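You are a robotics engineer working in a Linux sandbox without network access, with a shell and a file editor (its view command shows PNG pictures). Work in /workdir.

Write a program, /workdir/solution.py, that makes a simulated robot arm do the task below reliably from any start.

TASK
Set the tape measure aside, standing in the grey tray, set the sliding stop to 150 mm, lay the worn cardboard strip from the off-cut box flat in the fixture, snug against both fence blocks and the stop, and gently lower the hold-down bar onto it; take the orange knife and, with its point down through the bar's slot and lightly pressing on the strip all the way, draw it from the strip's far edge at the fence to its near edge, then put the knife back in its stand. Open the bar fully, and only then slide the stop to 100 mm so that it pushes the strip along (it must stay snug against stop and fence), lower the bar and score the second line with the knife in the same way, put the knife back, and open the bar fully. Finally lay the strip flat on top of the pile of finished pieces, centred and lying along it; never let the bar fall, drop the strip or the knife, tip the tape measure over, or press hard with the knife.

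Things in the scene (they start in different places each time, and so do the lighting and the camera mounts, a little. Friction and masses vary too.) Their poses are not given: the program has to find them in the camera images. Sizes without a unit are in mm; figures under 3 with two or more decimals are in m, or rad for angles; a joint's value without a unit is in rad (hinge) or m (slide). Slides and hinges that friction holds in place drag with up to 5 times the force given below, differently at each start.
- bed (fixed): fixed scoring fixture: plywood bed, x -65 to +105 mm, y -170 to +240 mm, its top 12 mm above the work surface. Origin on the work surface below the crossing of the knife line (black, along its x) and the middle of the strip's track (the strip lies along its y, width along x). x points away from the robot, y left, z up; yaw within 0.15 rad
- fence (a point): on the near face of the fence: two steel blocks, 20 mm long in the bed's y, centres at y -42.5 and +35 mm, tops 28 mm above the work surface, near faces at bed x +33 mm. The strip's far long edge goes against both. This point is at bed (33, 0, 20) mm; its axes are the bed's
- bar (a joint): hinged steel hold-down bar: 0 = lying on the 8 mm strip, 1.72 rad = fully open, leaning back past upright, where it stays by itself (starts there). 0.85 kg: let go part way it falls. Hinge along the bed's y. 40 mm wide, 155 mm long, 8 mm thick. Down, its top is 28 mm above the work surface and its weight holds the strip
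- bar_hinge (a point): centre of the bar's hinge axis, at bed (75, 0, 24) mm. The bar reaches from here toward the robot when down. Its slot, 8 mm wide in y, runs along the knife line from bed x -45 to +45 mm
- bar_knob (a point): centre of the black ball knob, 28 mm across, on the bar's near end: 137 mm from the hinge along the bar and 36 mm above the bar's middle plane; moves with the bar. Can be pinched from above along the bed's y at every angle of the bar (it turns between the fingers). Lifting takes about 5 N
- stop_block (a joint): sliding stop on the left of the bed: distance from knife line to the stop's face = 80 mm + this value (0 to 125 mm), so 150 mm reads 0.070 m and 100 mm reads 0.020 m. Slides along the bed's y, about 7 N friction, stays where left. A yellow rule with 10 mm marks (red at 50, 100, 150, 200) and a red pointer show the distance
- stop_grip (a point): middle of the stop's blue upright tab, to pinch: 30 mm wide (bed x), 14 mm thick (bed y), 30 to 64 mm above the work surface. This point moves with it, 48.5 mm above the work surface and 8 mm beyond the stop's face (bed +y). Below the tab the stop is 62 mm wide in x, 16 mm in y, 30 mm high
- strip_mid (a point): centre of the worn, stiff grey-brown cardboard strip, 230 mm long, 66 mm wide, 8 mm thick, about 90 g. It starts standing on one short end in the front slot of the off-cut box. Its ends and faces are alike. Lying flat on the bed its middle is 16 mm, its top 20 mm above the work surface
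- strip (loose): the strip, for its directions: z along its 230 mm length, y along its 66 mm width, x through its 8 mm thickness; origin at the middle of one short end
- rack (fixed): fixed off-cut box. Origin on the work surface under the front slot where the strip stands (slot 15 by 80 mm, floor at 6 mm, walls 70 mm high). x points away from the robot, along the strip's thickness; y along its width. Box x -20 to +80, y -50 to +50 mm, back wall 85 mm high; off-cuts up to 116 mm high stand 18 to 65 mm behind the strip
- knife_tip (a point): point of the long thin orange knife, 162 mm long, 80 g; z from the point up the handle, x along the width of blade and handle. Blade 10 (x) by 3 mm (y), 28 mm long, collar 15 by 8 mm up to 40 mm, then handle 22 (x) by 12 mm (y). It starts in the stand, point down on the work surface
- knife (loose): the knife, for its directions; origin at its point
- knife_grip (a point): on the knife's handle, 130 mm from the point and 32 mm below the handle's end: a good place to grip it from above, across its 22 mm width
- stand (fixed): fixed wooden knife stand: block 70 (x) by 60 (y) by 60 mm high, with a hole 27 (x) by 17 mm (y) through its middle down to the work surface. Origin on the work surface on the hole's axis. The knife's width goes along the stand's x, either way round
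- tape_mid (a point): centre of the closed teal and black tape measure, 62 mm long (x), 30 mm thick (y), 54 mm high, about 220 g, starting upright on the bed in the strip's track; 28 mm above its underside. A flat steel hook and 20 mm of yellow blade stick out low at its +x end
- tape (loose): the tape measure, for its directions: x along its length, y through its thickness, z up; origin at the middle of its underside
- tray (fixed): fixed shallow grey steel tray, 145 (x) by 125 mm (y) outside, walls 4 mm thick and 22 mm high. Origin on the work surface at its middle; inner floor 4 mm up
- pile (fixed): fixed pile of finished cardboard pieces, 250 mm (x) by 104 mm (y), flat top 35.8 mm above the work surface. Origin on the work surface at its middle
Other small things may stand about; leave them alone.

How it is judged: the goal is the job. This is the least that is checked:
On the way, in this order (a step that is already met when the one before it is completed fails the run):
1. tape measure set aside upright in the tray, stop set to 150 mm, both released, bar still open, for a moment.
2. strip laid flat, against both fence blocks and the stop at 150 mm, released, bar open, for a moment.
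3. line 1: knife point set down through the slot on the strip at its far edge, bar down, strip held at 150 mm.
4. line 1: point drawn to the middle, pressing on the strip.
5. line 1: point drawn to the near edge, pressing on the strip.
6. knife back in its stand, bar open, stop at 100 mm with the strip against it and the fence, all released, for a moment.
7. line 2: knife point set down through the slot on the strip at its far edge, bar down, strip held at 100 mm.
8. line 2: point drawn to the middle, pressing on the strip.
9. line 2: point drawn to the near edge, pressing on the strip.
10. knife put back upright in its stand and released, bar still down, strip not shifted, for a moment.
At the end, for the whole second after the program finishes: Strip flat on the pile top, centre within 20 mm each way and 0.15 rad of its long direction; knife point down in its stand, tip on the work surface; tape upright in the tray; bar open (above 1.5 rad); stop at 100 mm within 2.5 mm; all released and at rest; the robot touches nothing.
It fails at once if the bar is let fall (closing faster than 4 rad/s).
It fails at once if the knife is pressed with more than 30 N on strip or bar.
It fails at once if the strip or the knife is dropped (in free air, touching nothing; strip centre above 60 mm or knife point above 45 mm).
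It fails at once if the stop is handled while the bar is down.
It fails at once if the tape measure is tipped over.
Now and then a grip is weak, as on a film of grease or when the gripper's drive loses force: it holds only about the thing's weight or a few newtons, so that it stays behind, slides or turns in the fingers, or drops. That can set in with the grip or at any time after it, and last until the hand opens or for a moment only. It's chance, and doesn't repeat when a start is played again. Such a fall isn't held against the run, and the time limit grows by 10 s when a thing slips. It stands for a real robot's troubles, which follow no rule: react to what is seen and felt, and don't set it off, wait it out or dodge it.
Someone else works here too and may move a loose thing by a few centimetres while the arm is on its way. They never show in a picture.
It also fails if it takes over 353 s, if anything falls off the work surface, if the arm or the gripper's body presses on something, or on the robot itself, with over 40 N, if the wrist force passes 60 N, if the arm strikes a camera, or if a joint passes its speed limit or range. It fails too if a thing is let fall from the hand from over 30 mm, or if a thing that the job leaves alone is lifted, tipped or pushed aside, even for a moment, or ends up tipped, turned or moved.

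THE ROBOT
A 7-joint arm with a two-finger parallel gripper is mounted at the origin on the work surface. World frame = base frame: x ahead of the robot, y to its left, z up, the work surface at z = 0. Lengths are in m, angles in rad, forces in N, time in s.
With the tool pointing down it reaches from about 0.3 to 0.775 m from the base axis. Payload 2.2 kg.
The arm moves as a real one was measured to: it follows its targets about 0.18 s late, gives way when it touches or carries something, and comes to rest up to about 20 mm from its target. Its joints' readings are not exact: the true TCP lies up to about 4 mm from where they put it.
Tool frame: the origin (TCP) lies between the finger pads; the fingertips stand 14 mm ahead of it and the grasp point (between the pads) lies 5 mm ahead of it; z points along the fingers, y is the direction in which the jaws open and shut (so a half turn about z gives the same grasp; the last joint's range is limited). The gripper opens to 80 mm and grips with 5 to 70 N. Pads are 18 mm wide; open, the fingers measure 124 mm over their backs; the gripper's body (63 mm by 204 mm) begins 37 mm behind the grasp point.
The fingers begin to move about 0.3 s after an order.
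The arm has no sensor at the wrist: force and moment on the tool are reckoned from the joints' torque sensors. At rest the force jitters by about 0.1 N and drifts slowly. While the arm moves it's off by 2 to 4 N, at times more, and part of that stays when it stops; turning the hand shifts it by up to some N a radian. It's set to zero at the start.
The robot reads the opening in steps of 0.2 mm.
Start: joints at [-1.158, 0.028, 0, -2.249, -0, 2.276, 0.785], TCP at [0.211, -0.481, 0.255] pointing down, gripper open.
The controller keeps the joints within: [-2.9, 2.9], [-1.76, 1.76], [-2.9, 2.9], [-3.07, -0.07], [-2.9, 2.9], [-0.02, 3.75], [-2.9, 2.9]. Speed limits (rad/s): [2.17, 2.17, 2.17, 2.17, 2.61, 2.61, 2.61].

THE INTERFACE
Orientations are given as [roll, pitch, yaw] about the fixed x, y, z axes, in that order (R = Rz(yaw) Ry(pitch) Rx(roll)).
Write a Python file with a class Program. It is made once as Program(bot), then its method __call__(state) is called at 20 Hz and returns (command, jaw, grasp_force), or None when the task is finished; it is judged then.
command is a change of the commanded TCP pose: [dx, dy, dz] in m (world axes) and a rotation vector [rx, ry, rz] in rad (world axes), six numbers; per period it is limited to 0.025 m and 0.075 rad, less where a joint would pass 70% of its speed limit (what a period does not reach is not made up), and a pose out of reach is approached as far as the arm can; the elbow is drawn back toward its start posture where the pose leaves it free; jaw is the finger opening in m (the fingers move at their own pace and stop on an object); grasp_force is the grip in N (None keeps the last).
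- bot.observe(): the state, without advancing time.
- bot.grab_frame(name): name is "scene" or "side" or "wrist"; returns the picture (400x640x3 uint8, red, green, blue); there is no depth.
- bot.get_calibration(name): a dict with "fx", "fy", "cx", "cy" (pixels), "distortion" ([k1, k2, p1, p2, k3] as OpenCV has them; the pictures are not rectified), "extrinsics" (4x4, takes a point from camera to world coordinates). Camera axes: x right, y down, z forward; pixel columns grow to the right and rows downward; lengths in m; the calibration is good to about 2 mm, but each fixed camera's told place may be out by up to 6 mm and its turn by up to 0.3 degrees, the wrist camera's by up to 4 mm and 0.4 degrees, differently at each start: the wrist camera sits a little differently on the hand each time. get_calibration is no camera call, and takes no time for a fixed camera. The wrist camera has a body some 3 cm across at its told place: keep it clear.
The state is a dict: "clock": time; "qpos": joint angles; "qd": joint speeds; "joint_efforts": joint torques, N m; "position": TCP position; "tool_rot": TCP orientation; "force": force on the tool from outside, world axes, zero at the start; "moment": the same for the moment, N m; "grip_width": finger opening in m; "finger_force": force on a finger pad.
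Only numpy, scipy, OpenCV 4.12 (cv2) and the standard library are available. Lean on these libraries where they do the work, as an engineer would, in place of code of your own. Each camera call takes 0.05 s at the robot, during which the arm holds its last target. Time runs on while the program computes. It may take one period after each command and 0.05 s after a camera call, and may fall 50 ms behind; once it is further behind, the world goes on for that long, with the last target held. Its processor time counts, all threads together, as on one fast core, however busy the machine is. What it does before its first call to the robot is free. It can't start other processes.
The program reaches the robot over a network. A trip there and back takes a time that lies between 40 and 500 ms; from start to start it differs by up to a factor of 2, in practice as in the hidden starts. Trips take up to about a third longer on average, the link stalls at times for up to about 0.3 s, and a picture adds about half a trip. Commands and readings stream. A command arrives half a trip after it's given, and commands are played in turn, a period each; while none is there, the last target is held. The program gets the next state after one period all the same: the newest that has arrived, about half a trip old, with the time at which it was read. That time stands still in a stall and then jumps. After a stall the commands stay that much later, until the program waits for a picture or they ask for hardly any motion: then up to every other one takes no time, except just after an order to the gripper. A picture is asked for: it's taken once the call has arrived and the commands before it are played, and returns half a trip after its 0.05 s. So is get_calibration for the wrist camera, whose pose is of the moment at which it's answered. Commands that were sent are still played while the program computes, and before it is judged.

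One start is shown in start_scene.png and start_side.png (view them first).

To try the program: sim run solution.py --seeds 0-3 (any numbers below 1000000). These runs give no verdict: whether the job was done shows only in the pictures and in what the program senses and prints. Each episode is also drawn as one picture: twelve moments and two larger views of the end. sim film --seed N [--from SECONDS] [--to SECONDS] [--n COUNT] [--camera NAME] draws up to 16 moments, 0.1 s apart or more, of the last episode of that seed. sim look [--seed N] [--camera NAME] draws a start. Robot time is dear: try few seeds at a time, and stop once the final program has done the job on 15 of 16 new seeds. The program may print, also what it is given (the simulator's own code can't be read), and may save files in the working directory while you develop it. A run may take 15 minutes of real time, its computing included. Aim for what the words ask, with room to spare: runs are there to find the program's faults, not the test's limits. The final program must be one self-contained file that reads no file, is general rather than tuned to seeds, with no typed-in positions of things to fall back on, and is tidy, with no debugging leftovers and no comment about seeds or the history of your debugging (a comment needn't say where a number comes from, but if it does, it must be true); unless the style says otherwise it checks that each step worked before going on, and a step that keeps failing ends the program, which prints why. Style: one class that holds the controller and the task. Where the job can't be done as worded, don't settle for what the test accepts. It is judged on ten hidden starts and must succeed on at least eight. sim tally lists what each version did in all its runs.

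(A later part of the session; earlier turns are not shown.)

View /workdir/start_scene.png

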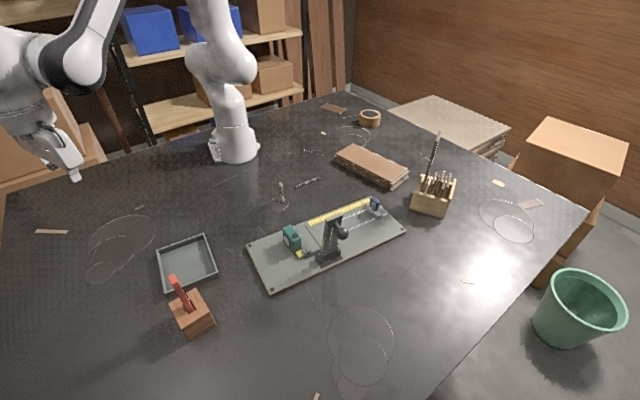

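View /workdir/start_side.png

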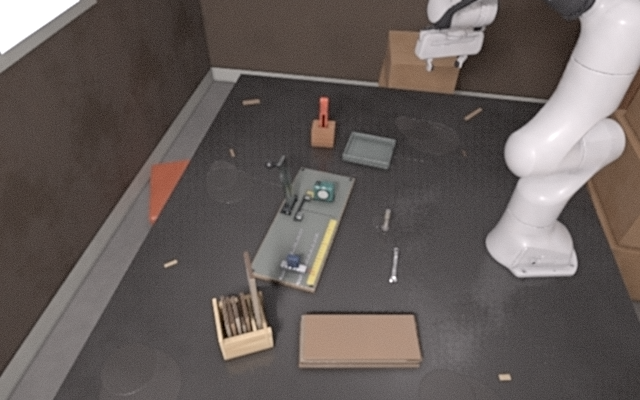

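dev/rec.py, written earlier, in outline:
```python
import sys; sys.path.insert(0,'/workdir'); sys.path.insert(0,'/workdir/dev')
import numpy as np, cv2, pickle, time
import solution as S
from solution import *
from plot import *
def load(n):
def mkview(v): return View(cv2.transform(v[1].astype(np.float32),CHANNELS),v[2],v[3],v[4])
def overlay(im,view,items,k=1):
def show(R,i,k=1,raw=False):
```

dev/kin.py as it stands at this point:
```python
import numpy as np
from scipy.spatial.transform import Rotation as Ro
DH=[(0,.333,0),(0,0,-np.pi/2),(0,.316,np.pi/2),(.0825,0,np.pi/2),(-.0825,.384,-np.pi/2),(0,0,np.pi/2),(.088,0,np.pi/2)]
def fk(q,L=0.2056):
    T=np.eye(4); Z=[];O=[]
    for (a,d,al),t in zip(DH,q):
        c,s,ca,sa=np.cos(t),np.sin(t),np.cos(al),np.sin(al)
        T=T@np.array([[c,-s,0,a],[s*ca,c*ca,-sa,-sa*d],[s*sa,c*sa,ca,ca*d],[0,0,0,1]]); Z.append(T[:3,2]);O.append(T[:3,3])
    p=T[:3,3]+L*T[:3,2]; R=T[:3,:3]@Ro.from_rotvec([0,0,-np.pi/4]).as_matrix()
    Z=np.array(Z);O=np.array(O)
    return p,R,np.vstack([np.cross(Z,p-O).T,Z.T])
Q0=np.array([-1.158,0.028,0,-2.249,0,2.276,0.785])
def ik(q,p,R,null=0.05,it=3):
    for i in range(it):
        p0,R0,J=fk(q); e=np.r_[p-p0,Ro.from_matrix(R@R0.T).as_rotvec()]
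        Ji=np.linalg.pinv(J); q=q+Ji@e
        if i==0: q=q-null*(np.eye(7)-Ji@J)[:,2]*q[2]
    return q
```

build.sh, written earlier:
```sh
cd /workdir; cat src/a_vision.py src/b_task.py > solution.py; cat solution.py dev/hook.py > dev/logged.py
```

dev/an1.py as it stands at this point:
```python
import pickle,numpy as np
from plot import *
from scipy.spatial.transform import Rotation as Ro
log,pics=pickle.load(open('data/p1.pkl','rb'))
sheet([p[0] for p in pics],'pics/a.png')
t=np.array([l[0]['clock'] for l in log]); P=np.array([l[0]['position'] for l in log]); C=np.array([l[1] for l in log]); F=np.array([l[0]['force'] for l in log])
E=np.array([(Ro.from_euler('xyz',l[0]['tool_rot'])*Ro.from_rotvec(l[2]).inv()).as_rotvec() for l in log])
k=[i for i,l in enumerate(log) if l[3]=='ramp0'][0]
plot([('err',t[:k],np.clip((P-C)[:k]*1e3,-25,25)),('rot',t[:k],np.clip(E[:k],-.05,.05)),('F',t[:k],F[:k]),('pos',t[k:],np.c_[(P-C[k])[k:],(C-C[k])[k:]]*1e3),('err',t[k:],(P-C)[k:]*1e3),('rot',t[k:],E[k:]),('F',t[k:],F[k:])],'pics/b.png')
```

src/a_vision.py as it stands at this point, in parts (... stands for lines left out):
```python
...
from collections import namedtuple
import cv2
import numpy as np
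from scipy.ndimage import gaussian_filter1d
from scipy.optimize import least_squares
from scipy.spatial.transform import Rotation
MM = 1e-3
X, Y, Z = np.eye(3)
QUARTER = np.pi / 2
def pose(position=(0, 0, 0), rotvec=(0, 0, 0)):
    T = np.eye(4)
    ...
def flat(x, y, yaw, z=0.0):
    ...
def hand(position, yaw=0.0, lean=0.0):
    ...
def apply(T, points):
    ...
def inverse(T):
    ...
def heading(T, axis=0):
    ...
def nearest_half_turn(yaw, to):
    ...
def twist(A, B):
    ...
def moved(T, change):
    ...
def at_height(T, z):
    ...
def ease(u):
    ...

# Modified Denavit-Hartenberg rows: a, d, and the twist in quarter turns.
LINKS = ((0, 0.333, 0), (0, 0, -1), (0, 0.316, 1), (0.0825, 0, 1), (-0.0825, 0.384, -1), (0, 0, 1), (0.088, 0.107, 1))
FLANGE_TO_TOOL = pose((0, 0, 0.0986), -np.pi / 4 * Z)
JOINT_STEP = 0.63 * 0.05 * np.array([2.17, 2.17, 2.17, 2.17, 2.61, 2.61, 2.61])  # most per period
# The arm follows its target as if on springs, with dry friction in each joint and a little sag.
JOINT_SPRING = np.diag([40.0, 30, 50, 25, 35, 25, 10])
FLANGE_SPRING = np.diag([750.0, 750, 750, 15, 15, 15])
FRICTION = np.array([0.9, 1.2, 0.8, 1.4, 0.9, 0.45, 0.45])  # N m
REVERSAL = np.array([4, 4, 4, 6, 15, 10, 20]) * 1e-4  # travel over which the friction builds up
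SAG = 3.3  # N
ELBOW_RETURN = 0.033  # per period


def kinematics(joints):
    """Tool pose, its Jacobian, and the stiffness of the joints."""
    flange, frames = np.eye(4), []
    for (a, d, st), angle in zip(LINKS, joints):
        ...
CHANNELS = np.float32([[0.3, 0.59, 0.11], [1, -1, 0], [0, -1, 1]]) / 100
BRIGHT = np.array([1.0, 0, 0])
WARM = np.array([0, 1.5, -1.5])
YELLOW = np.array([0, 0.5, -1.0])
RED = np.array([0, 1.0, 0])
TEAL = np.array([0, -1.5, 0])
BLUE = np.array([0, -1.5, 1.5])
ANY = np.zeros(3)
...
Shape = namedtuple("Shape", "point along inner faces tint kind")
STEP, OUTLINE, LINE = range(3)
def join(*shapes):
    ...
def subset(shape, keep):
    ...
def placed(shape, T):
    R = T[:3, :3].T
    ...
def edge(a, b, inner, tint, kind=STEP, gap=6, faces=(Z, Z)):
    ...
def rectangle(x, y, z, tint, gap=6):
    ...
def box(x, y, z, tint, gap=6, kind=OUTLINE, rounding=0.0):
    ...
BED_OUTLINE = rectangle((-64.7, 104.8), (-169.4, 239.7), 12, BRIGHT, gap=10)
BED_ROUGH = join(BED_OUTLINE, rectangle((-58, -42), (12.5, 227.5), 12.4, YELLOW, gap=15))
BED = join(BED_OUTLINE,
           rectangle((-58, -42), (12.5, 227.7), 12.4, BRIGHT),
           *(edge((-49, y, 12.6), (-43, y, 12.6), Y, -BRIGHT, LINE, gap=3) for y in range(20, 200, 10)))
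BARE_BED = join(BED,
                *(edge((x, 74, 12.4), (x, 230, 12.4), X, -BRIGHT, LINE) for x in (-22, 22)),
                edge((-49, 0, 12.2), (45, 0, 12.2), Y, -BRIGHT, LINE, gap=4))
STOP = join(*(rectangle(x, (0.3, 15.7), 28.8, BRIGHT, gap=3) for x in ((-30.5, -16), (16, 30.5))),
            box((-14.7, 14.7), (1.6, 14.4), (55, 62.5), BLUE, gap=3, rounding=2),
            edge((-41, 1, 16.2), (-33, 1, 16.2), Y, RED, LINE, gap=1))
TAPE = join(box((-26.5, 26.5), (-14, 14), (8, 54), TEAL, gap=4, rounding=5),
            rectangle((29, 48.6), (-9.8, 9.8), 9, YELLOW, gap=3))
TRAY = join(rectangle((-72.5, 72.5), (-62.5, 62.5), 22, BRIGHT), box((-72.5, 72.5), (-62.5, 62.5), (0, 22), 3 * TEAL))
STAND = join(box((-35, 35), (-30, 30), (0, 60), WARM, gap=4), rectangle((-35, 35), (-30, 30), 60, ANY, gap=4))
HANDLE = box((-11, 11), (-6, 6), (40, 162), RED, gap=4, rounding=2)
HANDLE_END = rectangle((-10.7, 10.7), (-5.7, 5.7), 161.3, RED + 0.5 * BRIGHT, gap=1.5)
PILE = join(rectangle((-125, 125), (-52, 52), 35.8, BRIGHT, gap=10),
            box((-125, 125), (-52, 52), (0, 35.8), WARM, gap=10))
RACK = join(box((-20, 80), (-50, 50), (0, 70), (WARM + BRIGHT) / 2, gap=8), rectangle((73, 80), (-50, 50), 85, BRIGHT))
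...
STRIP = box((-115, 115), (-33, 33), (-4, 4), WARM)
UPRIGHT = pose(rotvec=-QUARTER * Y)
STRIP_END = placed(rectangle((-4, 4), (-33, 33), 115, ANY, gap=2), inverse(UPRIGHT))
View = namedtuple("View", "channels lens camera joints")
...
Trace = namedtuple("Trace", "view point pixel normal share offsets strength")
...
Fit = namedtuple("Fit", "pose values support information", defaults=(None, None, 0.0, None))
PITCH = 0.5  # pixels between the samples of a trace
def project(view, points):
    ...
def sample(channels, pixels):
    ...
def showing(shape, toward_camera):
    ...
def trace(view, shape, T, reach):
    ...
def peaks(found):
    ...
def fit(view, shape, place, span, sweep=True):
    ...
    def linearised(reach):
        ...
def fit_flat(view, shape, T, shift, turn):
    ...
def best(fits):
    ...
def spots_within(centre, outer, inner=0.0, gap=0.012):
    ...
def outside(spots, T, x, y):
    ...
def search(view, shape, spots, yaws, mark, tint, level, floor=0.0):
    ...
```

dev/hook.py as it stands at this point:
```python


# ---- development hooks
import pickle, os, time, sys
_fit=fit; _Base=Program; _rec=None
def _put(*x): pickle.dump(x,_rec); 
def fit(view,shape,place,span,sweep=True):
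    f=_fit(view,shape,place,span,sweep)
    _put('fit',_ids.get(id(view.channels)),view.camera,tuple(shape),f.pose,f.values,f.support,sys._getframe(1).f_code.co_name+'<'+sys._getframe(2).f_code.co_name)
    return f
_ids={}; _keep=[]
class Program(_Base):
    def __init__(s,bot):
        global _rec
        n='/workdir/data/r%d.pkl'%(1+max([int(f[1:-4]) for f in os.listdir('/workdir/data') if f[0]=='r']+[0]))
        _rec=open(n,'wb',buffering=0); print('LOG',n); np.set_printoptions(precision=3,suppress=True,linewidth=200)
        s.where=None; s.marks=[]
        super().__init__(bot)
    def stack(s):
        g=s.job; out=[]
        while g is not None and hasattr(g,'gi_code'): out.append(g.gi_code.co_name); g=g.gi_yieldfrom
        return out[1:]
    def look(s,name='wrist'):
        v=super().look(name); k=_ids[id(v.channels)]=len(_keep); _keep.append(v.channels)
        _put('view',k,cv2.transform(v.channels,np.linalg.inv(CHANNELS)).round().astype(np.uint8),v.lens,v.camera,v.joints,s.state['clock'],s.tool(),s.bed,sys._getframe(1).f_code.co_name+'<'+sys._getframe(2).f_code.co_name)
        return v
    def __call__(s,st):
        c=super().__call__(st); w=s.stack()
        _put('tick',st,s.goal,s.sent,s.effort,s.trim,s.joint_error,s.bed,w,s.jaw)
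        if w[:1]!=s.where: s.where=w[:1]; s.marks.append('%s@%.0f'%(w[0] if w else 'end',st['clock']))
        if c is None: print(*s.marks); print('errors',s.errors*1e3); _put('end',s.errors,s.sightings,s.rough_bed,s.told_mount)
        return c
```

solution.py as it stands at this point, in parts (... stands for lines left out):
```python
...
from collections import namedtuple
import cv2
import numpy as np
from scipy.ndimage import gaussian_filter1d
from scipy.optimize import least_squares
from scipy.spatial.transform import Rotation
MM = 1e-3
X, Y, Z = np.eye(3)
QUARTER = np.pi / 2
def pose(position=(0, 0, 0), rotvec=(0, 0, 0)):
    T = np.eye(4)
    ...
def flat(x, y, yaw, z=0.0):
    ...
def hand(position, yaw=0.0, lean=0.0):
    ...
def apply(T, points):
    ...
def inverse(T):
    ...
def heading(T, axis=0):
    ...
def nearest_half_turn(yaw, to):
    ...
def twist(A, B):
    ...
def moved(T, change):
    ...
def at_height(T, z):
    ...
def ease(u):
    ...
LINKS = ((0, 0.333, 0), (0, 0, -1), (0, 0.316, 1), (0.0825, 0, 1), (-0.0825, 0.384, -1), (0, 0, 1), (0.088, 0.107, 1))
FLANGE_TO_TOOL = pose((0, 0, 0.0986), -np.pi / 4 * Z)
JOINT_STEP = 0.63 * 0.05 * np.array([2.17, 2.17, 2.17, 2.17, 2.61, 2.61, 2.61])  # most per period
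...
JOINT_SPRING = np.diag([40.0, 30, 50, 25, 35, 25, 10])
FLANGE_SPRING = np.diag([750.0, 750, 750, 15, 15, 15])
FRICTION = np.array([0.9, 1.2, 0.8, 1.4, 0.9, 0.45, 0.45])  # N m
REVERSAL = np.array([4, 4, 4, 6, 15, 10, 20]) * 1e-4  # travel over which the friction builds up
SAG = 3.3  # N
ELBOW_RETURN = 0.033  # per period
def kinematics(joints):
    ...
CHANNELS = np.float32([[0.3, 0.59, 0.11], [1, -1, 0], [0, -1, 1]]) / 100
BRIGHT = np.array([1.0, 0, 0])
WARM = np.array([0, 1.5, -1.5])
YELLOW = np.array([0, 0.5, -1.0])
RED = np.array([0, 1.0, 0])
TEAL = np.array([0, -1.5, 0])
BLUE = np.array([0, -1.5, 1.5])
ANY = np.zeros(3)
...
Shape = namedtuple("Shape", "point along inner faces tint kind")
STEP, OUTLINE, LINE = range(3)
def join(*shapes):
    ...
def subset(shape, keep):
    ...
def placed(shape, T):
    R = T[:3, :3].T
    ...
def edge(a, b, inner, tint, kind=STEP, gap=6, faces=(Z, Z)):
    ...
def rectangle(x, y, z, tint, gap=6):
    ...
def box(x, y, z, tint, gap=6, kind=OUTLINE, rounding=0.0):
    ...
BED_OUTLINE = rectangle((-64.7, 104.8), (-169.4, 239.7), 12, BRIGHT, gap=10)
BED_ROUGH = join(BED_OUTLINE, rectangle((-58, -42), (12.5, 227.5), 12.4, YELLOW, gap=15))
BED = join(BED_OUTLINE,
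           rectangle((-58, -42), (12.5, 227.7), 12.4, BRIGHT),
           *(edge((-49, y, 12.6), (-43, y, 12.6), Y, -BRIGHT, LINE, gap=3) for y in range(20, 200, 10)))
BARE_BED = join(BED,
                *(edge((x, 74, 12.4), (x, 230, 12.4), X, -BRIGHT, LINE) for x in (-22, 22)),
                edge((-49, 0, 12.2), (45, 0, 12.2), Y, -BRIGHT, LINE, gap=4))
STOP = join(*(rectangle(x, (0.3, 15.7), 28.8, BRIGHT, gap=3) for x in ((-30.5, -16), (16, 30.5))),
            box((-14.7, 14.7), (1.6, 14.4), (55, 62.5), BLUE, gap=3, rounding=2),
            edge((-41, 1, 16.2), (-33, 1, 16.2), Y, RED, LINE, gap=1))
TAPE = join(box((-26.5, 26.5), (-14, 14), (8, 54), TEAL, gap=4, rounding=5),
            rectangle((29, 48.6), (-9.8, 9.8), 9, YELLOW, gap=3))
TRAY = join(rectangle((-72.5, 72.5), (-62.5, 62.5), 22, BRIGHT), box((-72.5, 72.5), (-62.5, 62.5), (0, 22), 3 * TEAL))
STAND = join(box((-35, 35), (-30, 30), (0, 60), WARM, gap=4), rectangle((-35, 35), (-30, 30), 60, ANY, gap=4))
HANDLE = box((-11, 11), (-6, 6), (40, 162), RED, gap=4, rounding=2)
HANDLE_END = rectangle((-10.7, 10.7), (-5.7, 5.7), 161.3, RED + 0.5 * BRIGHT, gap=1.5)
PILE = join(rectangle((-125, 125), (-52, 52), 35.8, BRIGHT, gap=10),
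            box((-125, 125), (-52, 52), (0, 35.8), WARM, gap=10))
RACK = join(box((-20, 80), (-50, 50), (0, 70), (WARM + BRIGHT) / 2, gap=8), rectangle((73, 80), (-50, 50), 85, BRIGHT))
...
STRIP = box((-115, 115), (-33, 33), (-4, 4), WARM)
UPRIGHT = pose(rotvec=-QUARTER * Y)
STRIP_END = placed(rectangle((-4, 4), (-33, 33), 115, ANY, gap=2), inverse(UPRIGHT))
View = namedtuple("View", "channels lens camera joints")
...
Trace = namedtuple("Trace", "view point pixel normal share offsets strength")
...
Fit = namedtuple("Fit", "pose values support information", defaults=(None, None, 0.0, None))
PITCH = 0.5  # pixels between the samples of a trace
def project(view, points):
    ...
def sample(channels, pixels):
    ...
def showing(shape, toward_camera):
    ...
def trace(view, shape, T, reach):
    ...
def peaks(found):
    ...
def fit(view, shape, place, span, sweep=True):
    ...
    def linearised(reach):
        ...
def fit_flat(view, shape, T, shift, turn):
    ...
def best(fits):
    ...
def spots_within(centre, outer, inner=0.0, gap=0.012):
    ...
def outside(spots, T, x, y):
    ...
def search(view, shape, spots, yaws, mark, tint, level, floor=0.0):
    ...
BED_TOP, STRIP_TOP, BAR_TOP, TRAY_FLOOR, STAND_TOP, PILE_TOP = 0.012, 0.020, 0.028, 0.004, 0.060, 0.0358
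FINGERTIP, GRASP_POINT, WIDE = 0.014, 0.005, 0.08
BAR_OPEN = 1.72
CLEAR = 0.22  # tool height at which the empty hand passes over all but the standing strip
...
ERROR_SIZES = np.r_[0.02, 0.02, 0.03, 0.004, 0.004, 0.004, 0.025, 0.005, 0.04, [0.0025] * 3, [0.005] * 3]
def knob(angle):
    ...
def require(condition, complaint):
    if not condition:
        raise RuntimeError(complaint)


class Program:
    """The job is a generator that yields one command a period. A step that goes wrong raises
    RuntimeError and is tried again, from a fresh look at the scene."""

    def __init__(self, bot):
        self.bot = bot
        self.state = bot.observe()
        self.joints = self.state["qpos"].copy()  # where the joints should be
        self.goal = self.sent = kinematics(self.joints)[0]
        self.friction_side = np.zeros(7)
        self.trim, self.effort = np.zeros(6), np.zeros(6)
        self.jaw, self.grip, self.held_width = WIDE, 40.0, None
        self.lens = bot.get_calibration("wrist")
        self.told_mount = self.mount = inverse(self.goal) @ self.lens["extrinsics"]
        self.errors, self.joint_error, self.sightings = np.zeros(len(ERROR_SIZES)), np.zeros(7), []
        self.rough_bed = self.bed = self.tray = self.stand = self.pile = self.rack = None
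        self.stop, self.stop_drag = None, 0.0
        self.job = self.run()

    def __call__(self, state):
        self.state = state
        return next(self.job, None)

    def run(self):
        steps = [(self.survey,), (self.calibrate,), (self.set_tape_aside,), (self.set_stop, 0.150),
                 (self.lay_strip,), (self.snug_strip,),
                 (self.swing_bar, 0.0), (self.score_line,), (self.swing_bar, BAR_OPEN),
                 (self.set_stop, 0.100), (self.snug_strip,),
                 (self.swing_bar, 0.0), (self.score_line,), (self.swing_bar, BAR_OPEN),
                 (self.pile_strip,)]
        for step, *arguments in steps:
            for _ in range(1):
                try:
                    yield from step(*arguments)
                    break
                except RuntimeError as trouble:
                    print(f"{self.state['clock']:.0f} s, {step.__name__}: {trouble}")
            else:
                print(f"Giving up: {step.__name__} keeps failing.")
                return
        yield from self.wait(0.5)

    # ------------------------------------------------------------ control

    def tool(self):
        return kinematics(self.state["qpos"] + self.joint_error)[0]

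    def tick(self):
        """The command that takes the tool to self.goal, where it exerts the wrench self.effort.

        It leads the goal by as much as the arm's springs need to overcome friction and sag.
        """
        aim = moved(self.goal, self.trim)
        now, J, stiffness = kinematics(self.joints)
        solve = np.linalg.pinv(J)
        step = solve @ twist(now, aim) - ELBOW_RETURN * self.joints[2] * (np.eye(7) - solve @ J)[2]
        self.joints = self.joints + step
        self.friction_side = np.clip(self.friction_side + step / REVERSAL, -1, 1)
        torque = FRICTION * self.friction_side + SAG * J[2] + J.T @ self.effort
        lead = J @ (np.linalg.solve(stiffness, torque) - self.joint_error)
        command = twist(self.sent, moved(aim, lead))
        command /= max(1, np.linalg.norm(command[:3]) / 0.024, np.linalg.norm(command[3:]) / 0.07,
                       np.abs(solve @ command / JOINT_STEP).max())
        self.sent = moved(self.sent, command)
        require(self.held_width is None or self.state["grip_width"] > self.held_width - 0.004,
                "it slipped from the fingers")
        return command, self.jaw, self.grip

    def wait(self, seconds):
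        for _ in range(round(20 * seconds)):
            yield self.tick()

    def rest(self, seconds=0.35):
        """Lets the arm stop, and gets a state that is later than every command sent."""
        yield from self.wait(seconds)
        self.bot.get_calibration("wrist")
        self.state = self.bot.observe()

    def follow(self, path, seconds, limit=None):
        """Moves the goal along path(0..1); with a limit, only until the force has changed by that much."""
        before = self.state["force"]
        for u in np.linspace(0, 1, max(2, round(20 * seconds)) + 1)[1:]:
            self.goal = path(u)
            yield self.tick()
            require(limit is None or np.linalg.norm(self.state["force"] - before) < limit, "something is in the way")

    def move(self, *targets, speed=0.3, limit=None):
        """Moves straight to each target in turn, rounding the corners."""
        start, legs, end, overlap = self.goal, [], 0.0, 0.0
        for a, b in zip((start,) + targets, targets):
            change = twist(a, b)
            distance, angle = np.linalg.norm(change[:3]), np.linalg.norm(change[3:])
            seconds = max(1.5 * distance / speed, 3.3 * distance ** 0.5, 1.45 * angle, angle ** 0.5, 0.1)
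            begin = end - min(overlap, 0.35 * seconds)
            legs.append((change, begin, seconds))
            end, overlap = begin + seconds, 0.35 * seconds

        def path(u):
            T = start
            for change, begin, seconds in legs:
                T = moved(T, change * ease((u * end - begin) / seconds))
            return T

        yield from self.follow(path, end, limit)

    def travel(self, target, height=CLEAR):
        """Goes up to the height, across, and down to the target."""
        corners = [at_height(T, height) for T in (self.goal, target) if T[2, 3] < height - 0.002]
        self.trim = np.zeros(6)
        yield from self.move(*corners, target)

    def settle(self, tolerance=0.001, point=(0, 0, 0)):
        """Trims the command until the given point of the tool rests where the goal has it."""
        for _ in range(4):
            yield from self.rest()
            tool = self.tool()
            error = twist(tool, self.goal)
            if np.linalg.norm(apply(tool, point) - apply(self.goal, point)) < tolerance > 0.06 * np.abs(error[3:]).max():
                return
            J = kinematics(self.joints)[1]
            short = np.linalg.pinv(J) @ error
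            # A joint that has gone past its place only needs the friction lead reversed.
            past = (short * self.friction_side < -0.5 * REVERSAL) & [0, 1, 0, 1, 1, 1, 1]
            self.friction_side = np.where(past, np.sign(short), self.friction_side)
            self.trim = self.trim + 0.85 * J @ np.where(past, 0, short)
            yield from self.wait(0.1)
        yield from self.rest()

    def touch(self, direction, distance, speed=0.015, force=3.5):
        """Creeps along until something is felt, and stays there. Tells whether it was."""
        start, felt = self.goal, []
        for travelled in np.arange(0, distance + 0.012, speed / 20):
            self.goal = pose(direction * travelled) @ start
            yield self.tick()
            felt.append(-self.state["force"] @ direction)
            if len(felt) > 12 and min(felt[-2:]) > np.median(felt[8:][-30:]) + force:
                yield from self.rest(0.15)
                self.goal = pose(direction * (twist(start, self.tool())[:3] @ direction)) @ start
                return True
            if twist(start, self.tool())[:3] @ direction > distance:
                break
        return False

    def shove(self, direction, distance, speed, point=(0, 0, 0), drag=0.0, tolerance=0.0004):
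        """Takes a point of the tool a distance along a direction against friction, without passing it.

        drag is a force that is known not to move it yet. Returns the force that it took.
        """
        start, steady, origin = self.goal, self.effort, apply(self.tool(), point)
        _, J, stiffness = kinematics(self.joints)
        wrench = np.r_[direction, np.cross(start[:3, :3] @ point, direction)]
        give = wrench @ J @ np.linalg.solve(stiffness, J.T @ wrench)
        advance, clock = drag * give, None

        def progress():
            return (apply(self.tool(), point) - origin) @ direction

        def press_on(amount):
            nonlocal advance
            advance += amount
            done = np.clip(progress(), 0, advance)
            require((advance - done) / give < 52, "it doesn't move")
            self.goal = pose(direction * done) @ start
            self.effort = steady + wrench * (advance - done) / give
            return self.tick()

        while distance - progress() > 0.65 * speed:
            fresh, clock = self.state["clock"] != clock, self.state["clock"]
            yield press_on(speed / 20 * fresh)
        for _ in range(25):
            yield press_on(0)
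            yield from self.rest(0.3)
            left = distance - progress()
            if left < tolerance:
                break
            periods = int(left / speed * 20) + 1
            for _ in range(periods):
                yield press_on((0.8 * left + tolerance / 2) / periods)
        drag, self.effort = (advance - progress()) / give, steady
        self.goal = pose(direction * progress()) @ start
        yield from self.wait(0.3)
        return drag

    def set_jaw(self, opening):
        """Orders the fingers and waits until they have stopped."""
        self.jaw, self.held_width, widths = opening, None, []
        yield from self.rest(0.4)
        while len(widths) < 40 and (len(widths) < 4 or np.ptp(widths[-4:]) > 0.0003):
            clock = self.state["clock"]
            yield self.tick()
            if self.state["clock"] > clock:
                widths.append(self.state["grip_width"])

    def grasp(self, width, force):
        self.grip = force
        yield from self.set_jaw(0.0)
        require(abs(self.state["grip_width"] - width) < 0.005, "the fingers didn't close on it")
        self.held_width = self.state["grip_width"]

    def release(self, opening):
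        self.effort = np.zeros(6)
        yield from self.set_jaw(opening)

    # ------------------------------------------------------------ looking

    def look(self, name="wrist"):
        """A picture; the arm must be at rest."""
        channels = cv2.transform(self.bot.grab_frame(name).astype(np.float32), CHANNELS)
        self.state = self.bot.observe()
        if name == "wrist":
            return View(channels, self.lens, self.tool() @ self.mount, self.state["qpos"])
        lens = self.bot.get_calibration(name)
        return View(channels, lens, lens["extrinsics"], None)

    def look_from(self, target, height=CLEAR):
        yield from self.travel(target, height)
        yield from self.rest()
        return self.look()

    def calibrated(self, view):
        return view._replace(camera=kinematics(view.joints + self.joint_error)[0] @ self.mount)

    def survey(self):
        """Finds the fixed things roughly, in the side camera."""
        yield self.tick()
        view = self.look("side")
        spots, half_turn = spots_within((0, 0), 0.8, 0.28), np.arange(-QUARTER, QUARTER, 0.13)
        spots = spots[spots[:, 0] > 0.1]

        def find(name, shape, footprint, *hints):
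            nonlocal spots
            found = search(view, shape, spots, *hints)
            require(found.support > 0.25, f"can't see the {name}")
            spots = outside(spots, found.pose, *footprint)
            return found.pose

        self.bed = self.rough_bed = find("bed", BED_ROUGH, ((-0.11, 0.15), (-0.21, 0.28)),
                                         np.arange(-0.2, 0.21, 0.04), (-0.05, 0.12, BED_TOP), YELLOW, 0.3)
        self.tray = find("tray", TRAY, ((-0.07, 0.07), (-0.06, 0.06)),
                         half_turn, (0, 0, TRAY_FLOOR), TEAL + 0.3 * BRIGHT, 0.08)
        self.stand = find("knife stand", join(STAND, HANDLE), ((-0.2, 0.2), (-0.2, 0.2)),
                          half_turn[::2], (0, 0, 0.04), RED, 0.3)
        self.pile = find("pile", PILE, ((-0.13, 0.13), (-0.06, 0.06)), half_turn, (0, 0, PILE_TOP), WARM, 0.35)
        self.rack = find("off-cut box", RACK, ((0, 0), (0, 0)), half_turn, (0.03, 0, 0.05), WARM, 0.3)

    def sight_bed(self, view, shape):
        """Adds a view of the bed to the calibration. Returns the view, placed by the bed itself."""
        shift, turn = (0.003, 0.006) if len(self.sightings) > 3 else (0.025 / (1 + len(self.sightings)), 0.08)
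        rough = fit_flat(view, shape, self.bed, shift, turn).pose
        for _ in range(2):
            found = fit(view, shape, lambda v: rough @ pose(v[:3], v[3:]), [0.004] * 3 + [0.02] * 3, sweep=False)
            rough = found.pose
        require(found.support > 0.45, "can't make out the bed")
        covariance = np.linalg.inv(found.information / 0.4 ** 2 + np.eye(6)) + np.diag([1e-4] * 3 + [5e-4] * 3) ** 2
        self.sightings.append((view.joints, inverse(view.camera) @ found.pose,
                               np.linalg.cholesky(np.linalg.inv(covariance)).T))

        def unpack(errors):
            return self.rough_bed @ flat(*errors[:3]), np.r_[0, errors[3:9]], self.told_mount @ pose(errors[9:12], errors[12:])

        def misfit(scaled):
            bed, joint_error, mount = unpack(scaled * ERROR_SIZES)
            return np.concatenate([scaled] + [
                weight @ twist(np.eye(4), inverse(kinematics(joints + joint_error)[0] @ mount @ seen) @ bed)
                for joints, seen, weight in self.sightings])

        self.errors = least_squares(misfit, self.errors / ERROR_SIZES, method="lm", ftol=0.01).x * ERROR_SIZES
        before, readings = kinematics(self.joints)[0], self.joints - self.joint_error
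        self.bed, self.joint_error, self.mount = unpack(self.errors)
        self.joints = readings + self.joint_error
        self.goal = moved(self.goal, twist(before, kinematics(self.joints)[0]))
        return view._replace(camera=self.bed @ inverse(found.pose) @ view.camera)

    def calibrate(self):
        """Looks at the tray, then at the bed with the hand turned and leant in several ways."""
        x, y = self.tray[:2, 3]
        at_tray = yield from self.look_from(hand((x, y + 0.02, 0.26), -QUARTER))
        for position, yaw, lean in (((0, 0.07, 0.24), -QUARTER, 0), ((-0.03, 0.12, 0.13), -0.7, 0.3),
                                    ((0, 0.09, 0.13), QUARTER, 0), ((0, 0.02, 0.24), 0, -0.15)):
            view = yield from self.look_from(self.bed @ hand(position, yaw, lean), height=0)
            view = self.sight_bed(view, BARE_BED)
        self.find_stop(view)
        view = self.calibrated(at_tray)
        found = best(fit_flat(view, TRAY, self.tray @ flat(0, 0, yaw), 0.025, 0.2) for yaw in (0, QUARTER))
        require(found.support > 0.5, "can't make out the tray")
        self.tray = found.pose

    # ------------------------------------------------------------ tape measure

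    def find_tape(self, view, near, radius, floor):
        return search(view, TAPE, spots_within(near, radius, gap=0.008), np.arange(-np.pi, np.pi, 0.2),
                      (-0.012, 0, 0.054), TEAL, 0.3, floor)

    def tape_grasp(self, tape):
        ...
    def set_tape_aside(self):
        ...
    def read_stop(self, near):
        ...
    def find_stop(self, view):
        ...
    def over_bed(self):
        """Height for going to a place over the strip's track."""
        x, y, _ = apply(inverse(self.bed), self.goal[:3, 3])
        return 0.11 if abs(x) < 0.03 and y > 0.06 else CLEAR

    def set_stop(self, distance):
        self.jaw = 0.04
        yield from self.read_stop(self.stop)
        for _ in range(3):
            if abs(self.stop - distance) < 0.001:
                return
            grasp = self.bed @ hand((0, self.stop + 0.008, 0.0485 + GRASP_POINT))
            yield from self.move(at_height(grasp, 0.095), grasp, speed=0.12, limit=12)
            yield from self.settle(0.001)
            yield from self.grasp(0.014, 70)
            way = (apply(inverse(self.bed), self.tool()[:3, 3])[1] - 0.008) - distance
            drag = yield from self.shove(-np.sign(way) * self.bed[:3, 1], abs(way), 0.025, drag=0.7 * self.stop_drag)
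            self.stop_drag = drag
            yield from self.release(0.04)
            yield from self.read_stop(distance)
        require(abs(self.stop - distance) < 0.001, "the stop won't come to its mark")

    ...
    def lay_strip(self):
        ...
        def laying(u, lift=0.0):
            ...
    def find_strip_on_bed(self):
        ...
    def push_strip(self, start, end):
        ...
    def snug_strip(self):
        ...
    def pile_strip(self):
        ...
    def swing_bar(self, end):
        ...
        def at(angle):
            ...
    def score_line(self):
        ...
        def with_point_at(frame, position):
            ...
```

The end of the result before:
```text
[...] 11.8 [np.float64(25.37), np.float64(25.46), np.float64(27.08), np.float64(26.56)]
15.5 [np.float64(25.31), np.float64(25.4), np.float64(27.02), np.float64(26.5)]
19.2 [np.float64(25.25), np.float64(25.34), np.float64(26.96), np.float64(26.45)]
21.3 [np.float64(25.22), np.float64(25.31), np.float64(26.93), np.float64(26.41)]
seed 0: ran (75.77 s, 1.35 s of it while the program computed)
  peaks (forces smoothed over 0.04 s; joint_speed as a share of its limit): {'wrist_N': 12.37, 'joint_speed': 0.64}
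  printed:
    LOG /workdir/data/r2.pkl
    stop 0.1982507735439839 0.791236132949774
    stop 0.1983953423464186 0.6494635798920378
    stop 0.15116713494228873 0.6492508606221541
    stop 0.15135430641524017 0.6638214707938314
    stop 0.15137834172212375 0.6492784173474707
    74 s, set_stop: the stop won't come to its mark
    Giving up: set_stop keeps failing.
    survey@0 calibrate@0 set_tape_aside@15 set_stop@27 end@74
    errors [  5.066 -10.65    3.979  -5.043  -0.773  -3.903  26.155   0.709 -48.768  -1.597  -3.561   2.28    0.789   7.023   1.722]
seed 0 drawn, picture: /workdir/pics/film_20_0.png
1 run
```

```bash
cd /workdir; python3 dev/rec.py 2 m 31 60; python3 dev/rec.py 2 10,11 1.5
```

View /workdir/pics/b.png

View /workdir/pics/a.png

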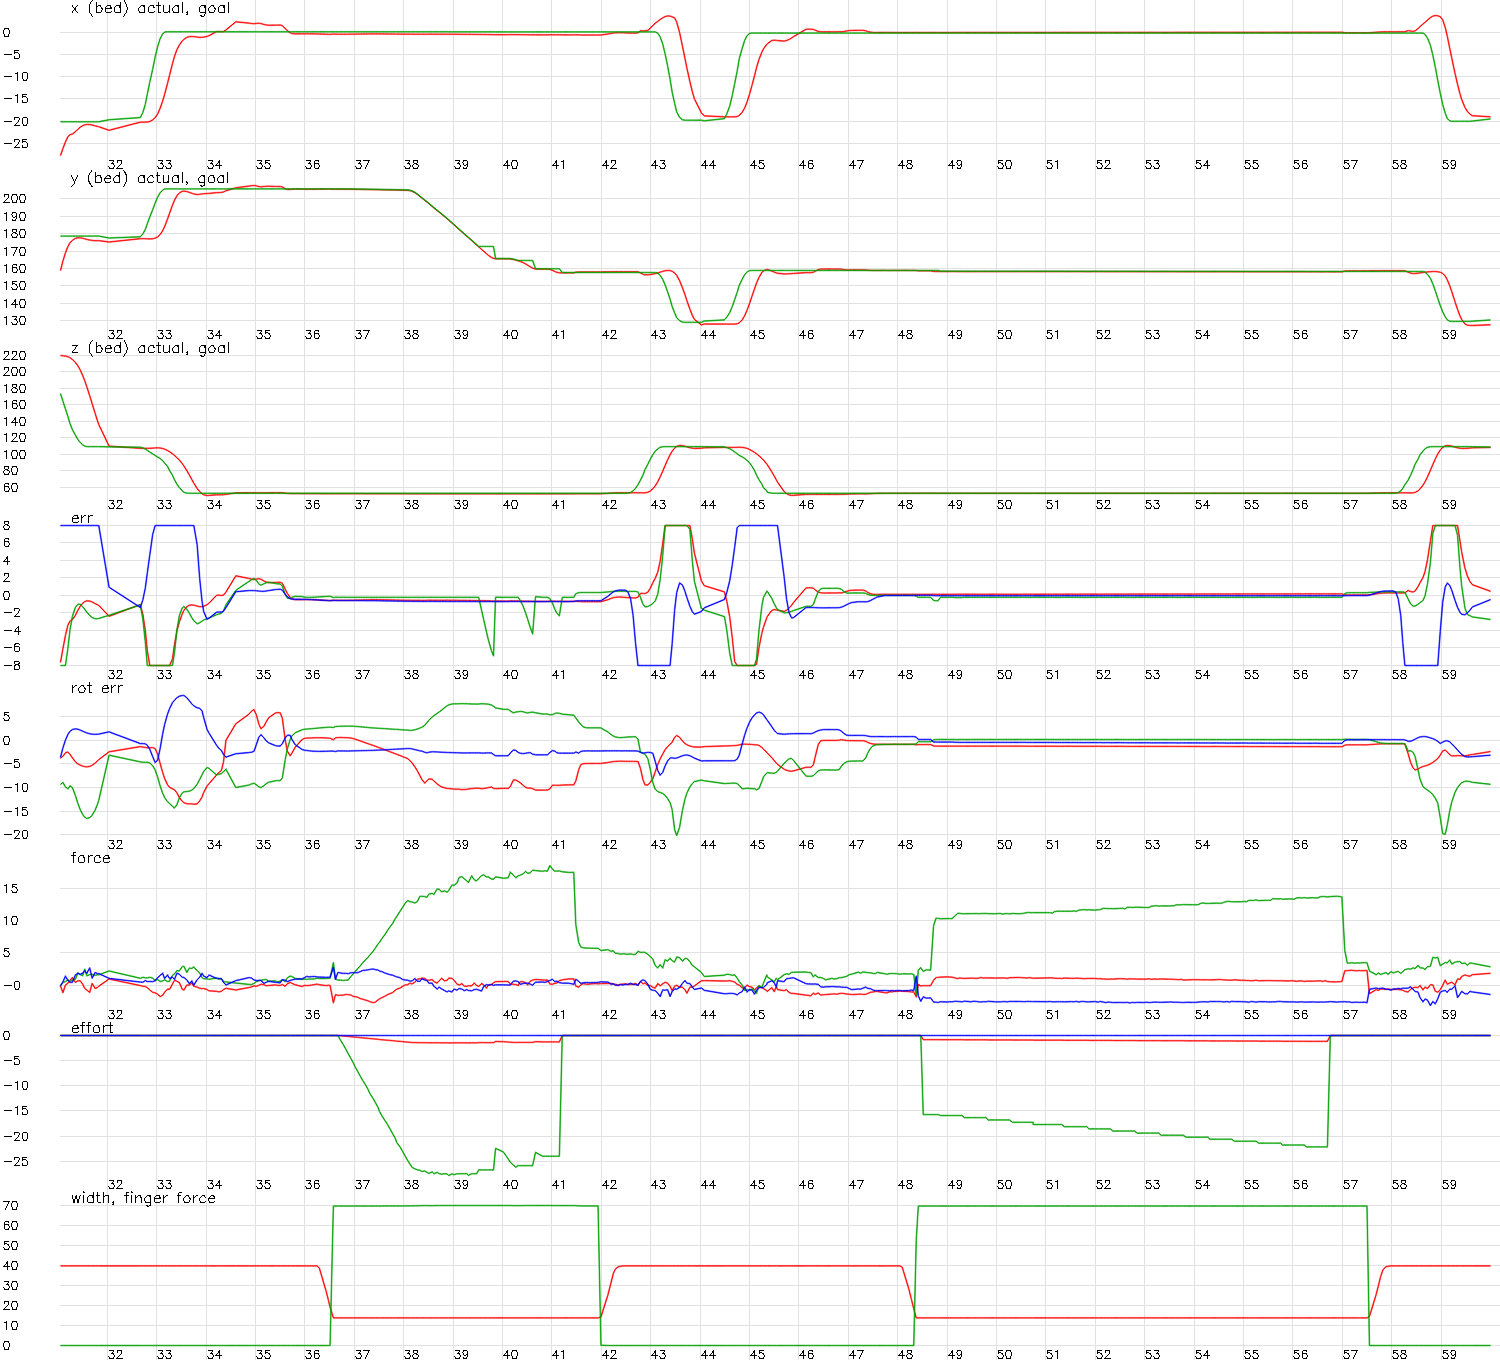

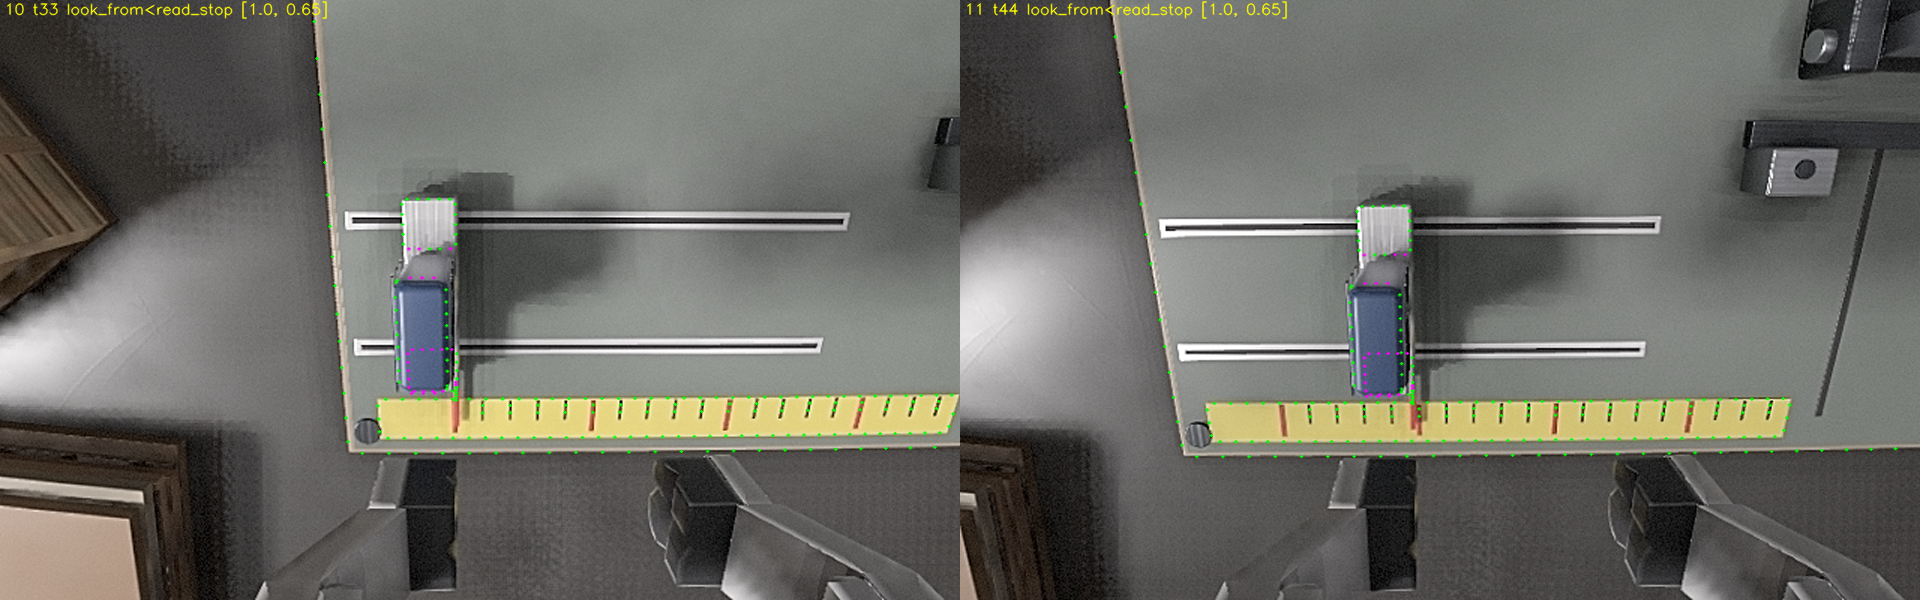

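```bash
cd /workdir; cat > dev/an10.py <<'E'
from rec import *
from kin import ik,fk
from scipy.ndimage import uniform_filter1d as uf
log,pics=pickle.load(open('data/p1.pkl','rb'))
t=np.array([l[0]['clock'] for l in log]); Q=np.array([l[0]['qpos'] for l in log]);QD=uf(np.array([l[0]['qd'] for l in log]),5,axis=0); F=np.array([l[0]['force'] for l in log])
q=Q[0];C=[]
for l in log:
    q=ik(q,l[1],Rotation.from_rotvec(l[2]).as_matrix(),.033); C.append(q)
C=np.array(C); QDD=np.gradient(QD,axis=0)*20
Js=np.array([fk(q,.107)[2] for q in Q]); Jt=np.array([fk(q)[2] for q in Q])
ok=(t>33.5)&(t<66.3)
Kq=np.array([40,30,50,25,35,25,10.]); Dq=np.array([4,6,5,5,3,2,1.])
for kx in (300,400,500,750):
  for kr in (15,):
    for d in (1,2,3):
        E=np.r_[C[:1].repeat(d,0),C[:-d]]-Q
        tau=Kq*E+np.einsum('nki,k,nkj,nj->ni',Js,np.array([kx]*3+[kr]*3),Js,E)-Dq*QD-np.einsum('nki,k,nkj,nj->ni',Js,np.array([37.]*3+[2]*3),Js,QD)
        out=[]
        for j in (0,1,2,3,5,6):
            m=ok&(np.abs(QD[:,j])>.004)&(np.abs(QDD[:,j])<.03)&(t>42 if j in(0,2) else 1)
            if m.sum()<4: continue
            A=np.c_[np.sign(QD[m,j]),np.ones(m.sum())]; c=np.linalg.lstsq(A,tau[m,j],rcond=None)[0]; out.append('j%d f%.2f b%.2f sd%.2f'%(j+1,*c,np.std(A@c-tau[m,j])))
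        print(kx,kr,d,*out,sep=' | ')
E
python3 dev/an10.py
```

```text
Traceback (most recent call last):
  File "/workdir/dev/an10.py", line 22, in <module>
    A=np.c_[np.sign(QD[m,j]),np.ones(m.sum())]; c=np.linalg.lstsq(A,tau[m,j],rcond=None)[0]; out.append('j%d f%.2f b%.2f sd%.2f'%(j+1,*c,np.std(A@c-tau[m,j])))
      ~~~~~^^^^^^^^^^^^^^^^^^^^^^^^^^^^^^^^^^^
ValueError: all the input array dimensions except for the concatenation axis must match exactly, but along dimension 0, the array at index 0 has size 1424 and the array at index 1 has size 184
```

```bash
cd /workdir; sed -i 's/(t>42 if j in(0,2) else 1)/(t>(42 if j in(0,2) else 0))/' dev/an10.py; python3 dev/an10.py
```

```text
300 | 15 | 1 | j1 f0.98 b-0.07 sd0.17 | j2 f1.22 b-0.75 sd0.15 | j3 f0.88 b0.17 sd0.14 | j4 f1.13 b0.43 sd0.20 | j6 f0.66 b-0.35 sd0.03 | j7 f0.53 b-0.03 sd0.01
300 | 15 | 2 | j1 f0.91 b-0.05 sd0.13 | j2 f1.16 b-0.78 sd0.10 | j3 f0.79 b0.17 sd0.11 | j4 f1.08 b0.47 sd0.15 | j6 f0.65 b-0.35 sd0.03 | j7 f0.53 b-0.03 sd0.01
300 | 15 | 3 | j1 f0.83 b-0.02 sd0.10 | j2 f1.10 b-0.81 sd0.06 | j3 f0.70 b0.16 sd0.09 | j4 f1.02 b0.51 sd0.11 | j6 f0.63 b-0.35 sd0.03 | j7 f0.53 b-0.02 sd0.00
400 | 15 | 1 | j1 f1.31 b-0.07 sd0.20 | j2 f1.44 b-0.92 sd0.27 | j3 f1.15 b0.16 sd0.20 | j4 f1.33 b0.52 sd0.30 | j6 f0.60 b-0.27 sd0.02 | j7 f0.53 b-0.03 sd0.01
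400 | 15 | 2 | j1 f1.22 b-0.03 sd0.16 | j2 f1.37 b-0.95 sd0.20 | j3 f1.04 b0.16 sd0.17 | j4 f1.27 b0.57 sd0.24 | j6 f0.59 b-0.27 sd0.02 | j7 f0.53 b-0.03 sd0.01
400 | 15 | 3 | j1 f1.13 b-0.01 sd0.11 | j2 f1.29 b-0.99 sd0.13 | j3 f0.92 b0.16 sd0.15 | j4 f1.21 b0.62 sd0.18 | j6 f0.59 b-0.27 sd0.01 | j7 f0.53 b-0.02 sd0.00
500 | 15 | 1 | j1 f1.64 b-0.06 sd0.24 | j2 f1.65 b-1.08 sd0.40 | j3 f1.43 b0.16 sd0.28 | j4 f1.54 b0.62 sd0.40 | j6 f0.55 b-0.20 sd0.04 | j7 f0.53 b-0.03 sd0.01
500 | 15 | 2 | j1 f1.53 b-0.02 sd0.18 | j2 f1.57 b-1.13 sd0.31 | j3 f1.29 b0.16 sd0.25 | j4 f1.47 b0.68 sd0.33 | j6 f0.54 b-0.20 sd0.04 | j7 f0.53 b-0.03 sd0.01
500 | 15 | 3 | j1 f1.42 b0.01 sd0.14 | j2 f1.48 b-1.17 sd0.23 | j3 f1.15 b0.15 sd0.22 | j4 f1.40 b0.74 sd0.26 | j6 f0.54 b-0.20 sd0.03 | j7 f0.53 b-0.02 sd0.00
750 | 15 | 1 | j1 f2.45 b-0.05 sd0.33 | j2 f2.19 b-1.50 sd0.74 | j3 f2.13 b0.15 sd0.49 | j4 f2.05 b0.87 sd0.67 | j6 f0.41 b-0.01 sd0.11 | j7 f0.53 b-0.03 sd0.01
750 | 15 | 2 | j1 f2.31 b0.00 sd0.27 | j2 f2.08 b-1.56 sd0.62 | j3 f1.93 b0.15 sd0.46 | j4 f1.96 b0.95 sd0.57 | j6 f0.41 b-0.01 sd0.10 | j7 f0.53 b-0.03 sd0.01
750 | 15 | 3 | j1 f2.15 b0.05 sd0.20 | j2 f1.96 b-1.63 sd0.50 | j3 f1.72 b0.14 sd0.42 | j4 f1.87 b1.03 sd0.46 | j6 f0.42 b-0.01 sd0.10 | j7 f0.53 b-0.02 sd0.00
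```

```bash
cd /workdir; python3 - <<'E'
s=open('/workdir/src/a_vision.py').read()
s=s.replace("np.diag([750.0, 750, 750, 15, 15, 15])","np.diag([400.0, 400, 400, 15, 15, 15])")
s=s.replace("[0.9, 1.2, 0.8, 1.4, 0.9, 0.45, 0.45]","[0.95, 1.1, 0.8, 1.05, 0.8, 0.53, 0.48]")
s=s.replace("SAG = 3.3  # N\n","SAG = 1.8  # N\nWRIST_BIAS = np.array([0, 0, 0, 0, 0, -0.43, 0])  # N m\n")
open('/workdir/src/a_vision.py','w').write(s)
s=open('/workdir/src/b_task.py').read()
s=s.replace("+ SAG * J[2] +","+ SAG * J[2] + WRIST_BIAS +")
s=s.replace("point=(0, 0, 0), drag=0.0, tolerance=0.0004):","point=(0, 0, 0), drag=0.0, flex=0.0, tolerance=0.0004):")
s=s.replace("drag is a force that is known not to move it yet. Returns the force that it took.","drag is a force that is known not to move it yet; flex is how far, per newton, the thing\n        pushed lags behind the fingers. Returns the force that it took.")
s=s.replace('''        def press_on(amount):''','''        def remaining():
            return distance - progress() + flex * max(advance - progress(), 0) / give

        def press_on(amount):''').replace("while distance - progress() > 0.65","while remaining() > 0.65").replace("left = distance - progress()","left = remaining()")
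s=s.replace("< 52,","< 48,").replace("drag=0.7 * self.stop_drag)","drag=0.8 * self.stop_drag, flex=7e-5)")
s=s.replace("abs(self.stop - distance) < 0.001","abs(self.stop - distance) < 0.0012")
a=s.index("        def unpack(errors):"); b=s.index("    def calibrate(self):")
s=s[:a]+'''        self.recalibrate()
        return view._replace(camera=self.bed @ inverse(found.pose) @ view.camera)

    def recalibrate(self):
        """Finds the bed pose, joint errors and camera mount that best explain all sightings and touches."""
        def unpack(scaled):
            e = scaled * ERROR_SIZES
            return self.rough_bed @ flat(*e[:3]), np.r_[0, e[3:9]], self.told_mount @ pose(e[9:12], e[12:])

        def misfit(scaled):
            bed, joint_error, mount = unpack(scaled)
            seen = [weight @ twist(np.eye(4), inverse(kinematics(joints + joint_error)[0] @ mount @ sight) @ bed)
                    for joints, sight, weight in self.sightings]
            felt = [(kinematics(joints + joint_error)[0][2, 3] - FINGERTIP - BED_TOP) / 1e-4 for joints in self.touches]
            return np.concatenate([scaled, felt, *seen])

        self.errors = least_squares(misfit, self.errors, method="lm", ftol=0.01).x
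        before, readings = kinematics(self.joints)[0], self.joints - self.joint_error
        self.bed, self.joint_error, self.mount = unpack(self.errors)
        self.joints = readings + self.joint_error
        self.goal = moved(self.goal, twist(before, kinematics(self.joints)[0]))

'''+s[b:]
s=s.replace("        self.errors, self.joint_error, self.sightings = np.zeros(len(ERROR_SIZES)), np.zeros(7), []\n","        self.errors, self.joint_error = np.zeros(len(ERROR_SIZES)), np.zeros(7)\n        self.sightings, self.touches = [], []\n")
s=s.replace('''    # ------------------------------------------------------------ tape measure
''','''    def feel_bed(self):
        """Pictures leave the fingertips' height least certain, so they touch the cleared bed."""
        self.jaw = 0.0
        yield from self.travel(self.bed @ hand((-0.02, -0.1, BED_TOP + FINGERTIP + 0.014)), height=0.14)
        require((yield from self.touch(-Z, 0.022)), "the bed wasn't felt")
        print("bed felt", self.tool()[2, 3])
        require(abs(self.tool()[2, 3] - FINGERTIP - BED_TOP) < 0.005, "something lies on the bed")
        self.touches.append(self.state["qpos"])
        self.recalibrate()

    # ------------------------------------------------------------ tape measure
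''').replace("(self.set_tape_aside,), (self.set_stop","(self.set_tape_aside,), (self.feel_bed,), (self.set_stop")
s=s.replace("return 0.11 if abs(x) < 0.03 and y > 0.06 else CLEAR","return 0.11 if abs(x) < 0.03 and abs(y) < 0.22 and abs(heading(self.goal)) < 0.2 else CLEAR")
s=s.replace("((-0.03, 0.12, 0.13), -0.7, 0.3)","((-0.03, 0.12, 0.13), -0.7, 0.3)")
open('/workdir/src/b_task.py','w').write(s)
E
sed -i "s/s.errors\*1e3/s.errors*ERROR_SIZES*1e3/; s/_put('end',s.errors,/_put('end',s.errors*ERROR_SIZES,/" dev/hook.py
sh dev/build.sh; sim run dev/logged.py --seeds 0
```

```text
seed 0: ran (98.6 s, 1.49 s of it while the program computed)
  peaks (forces smoothed over 0.04 s; joint_speed as a share of its limit): {'wrist_N': 12.51, 'joint_speed': 0.64}
  printed:
    LOG /workdir/data/r3.pkl
    stop 0.198297477937659 0.7536601015017388
    bed felt 0.026188695483348845
    stop 0.198349592334933 0.6780077213567084
    stop 0.14943886640625553 0.7153852525694475
    gaps [1.839 2.397] -2.4738211724515677
    gaps [0.397 0.541] -2.338472651422674
    knob error [-0.975  0.019  0.748]
    knife [-0.081 -0.014  0.014] 0.6818181818181818
    97 s, score_line: the fingers didn't close on it
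    Giving up: score_line keeps failing.
    survey@0 calibrate@0 set_tape_aside@15 feel_bed@27 set_stop@32 lay_strip@48 snug_strip@67 swing_bar@76 score_line@89 end@97
    errors [  4.408  -9.775   5.767  -3.638   0.938  -4.497  26.102   1.36  -49.454  -1.789  -3.048   1.638   1.271   8.173   2.151]
seed 0 drawn, picture: /workdir/pics/film_21_0.png
1 run
```

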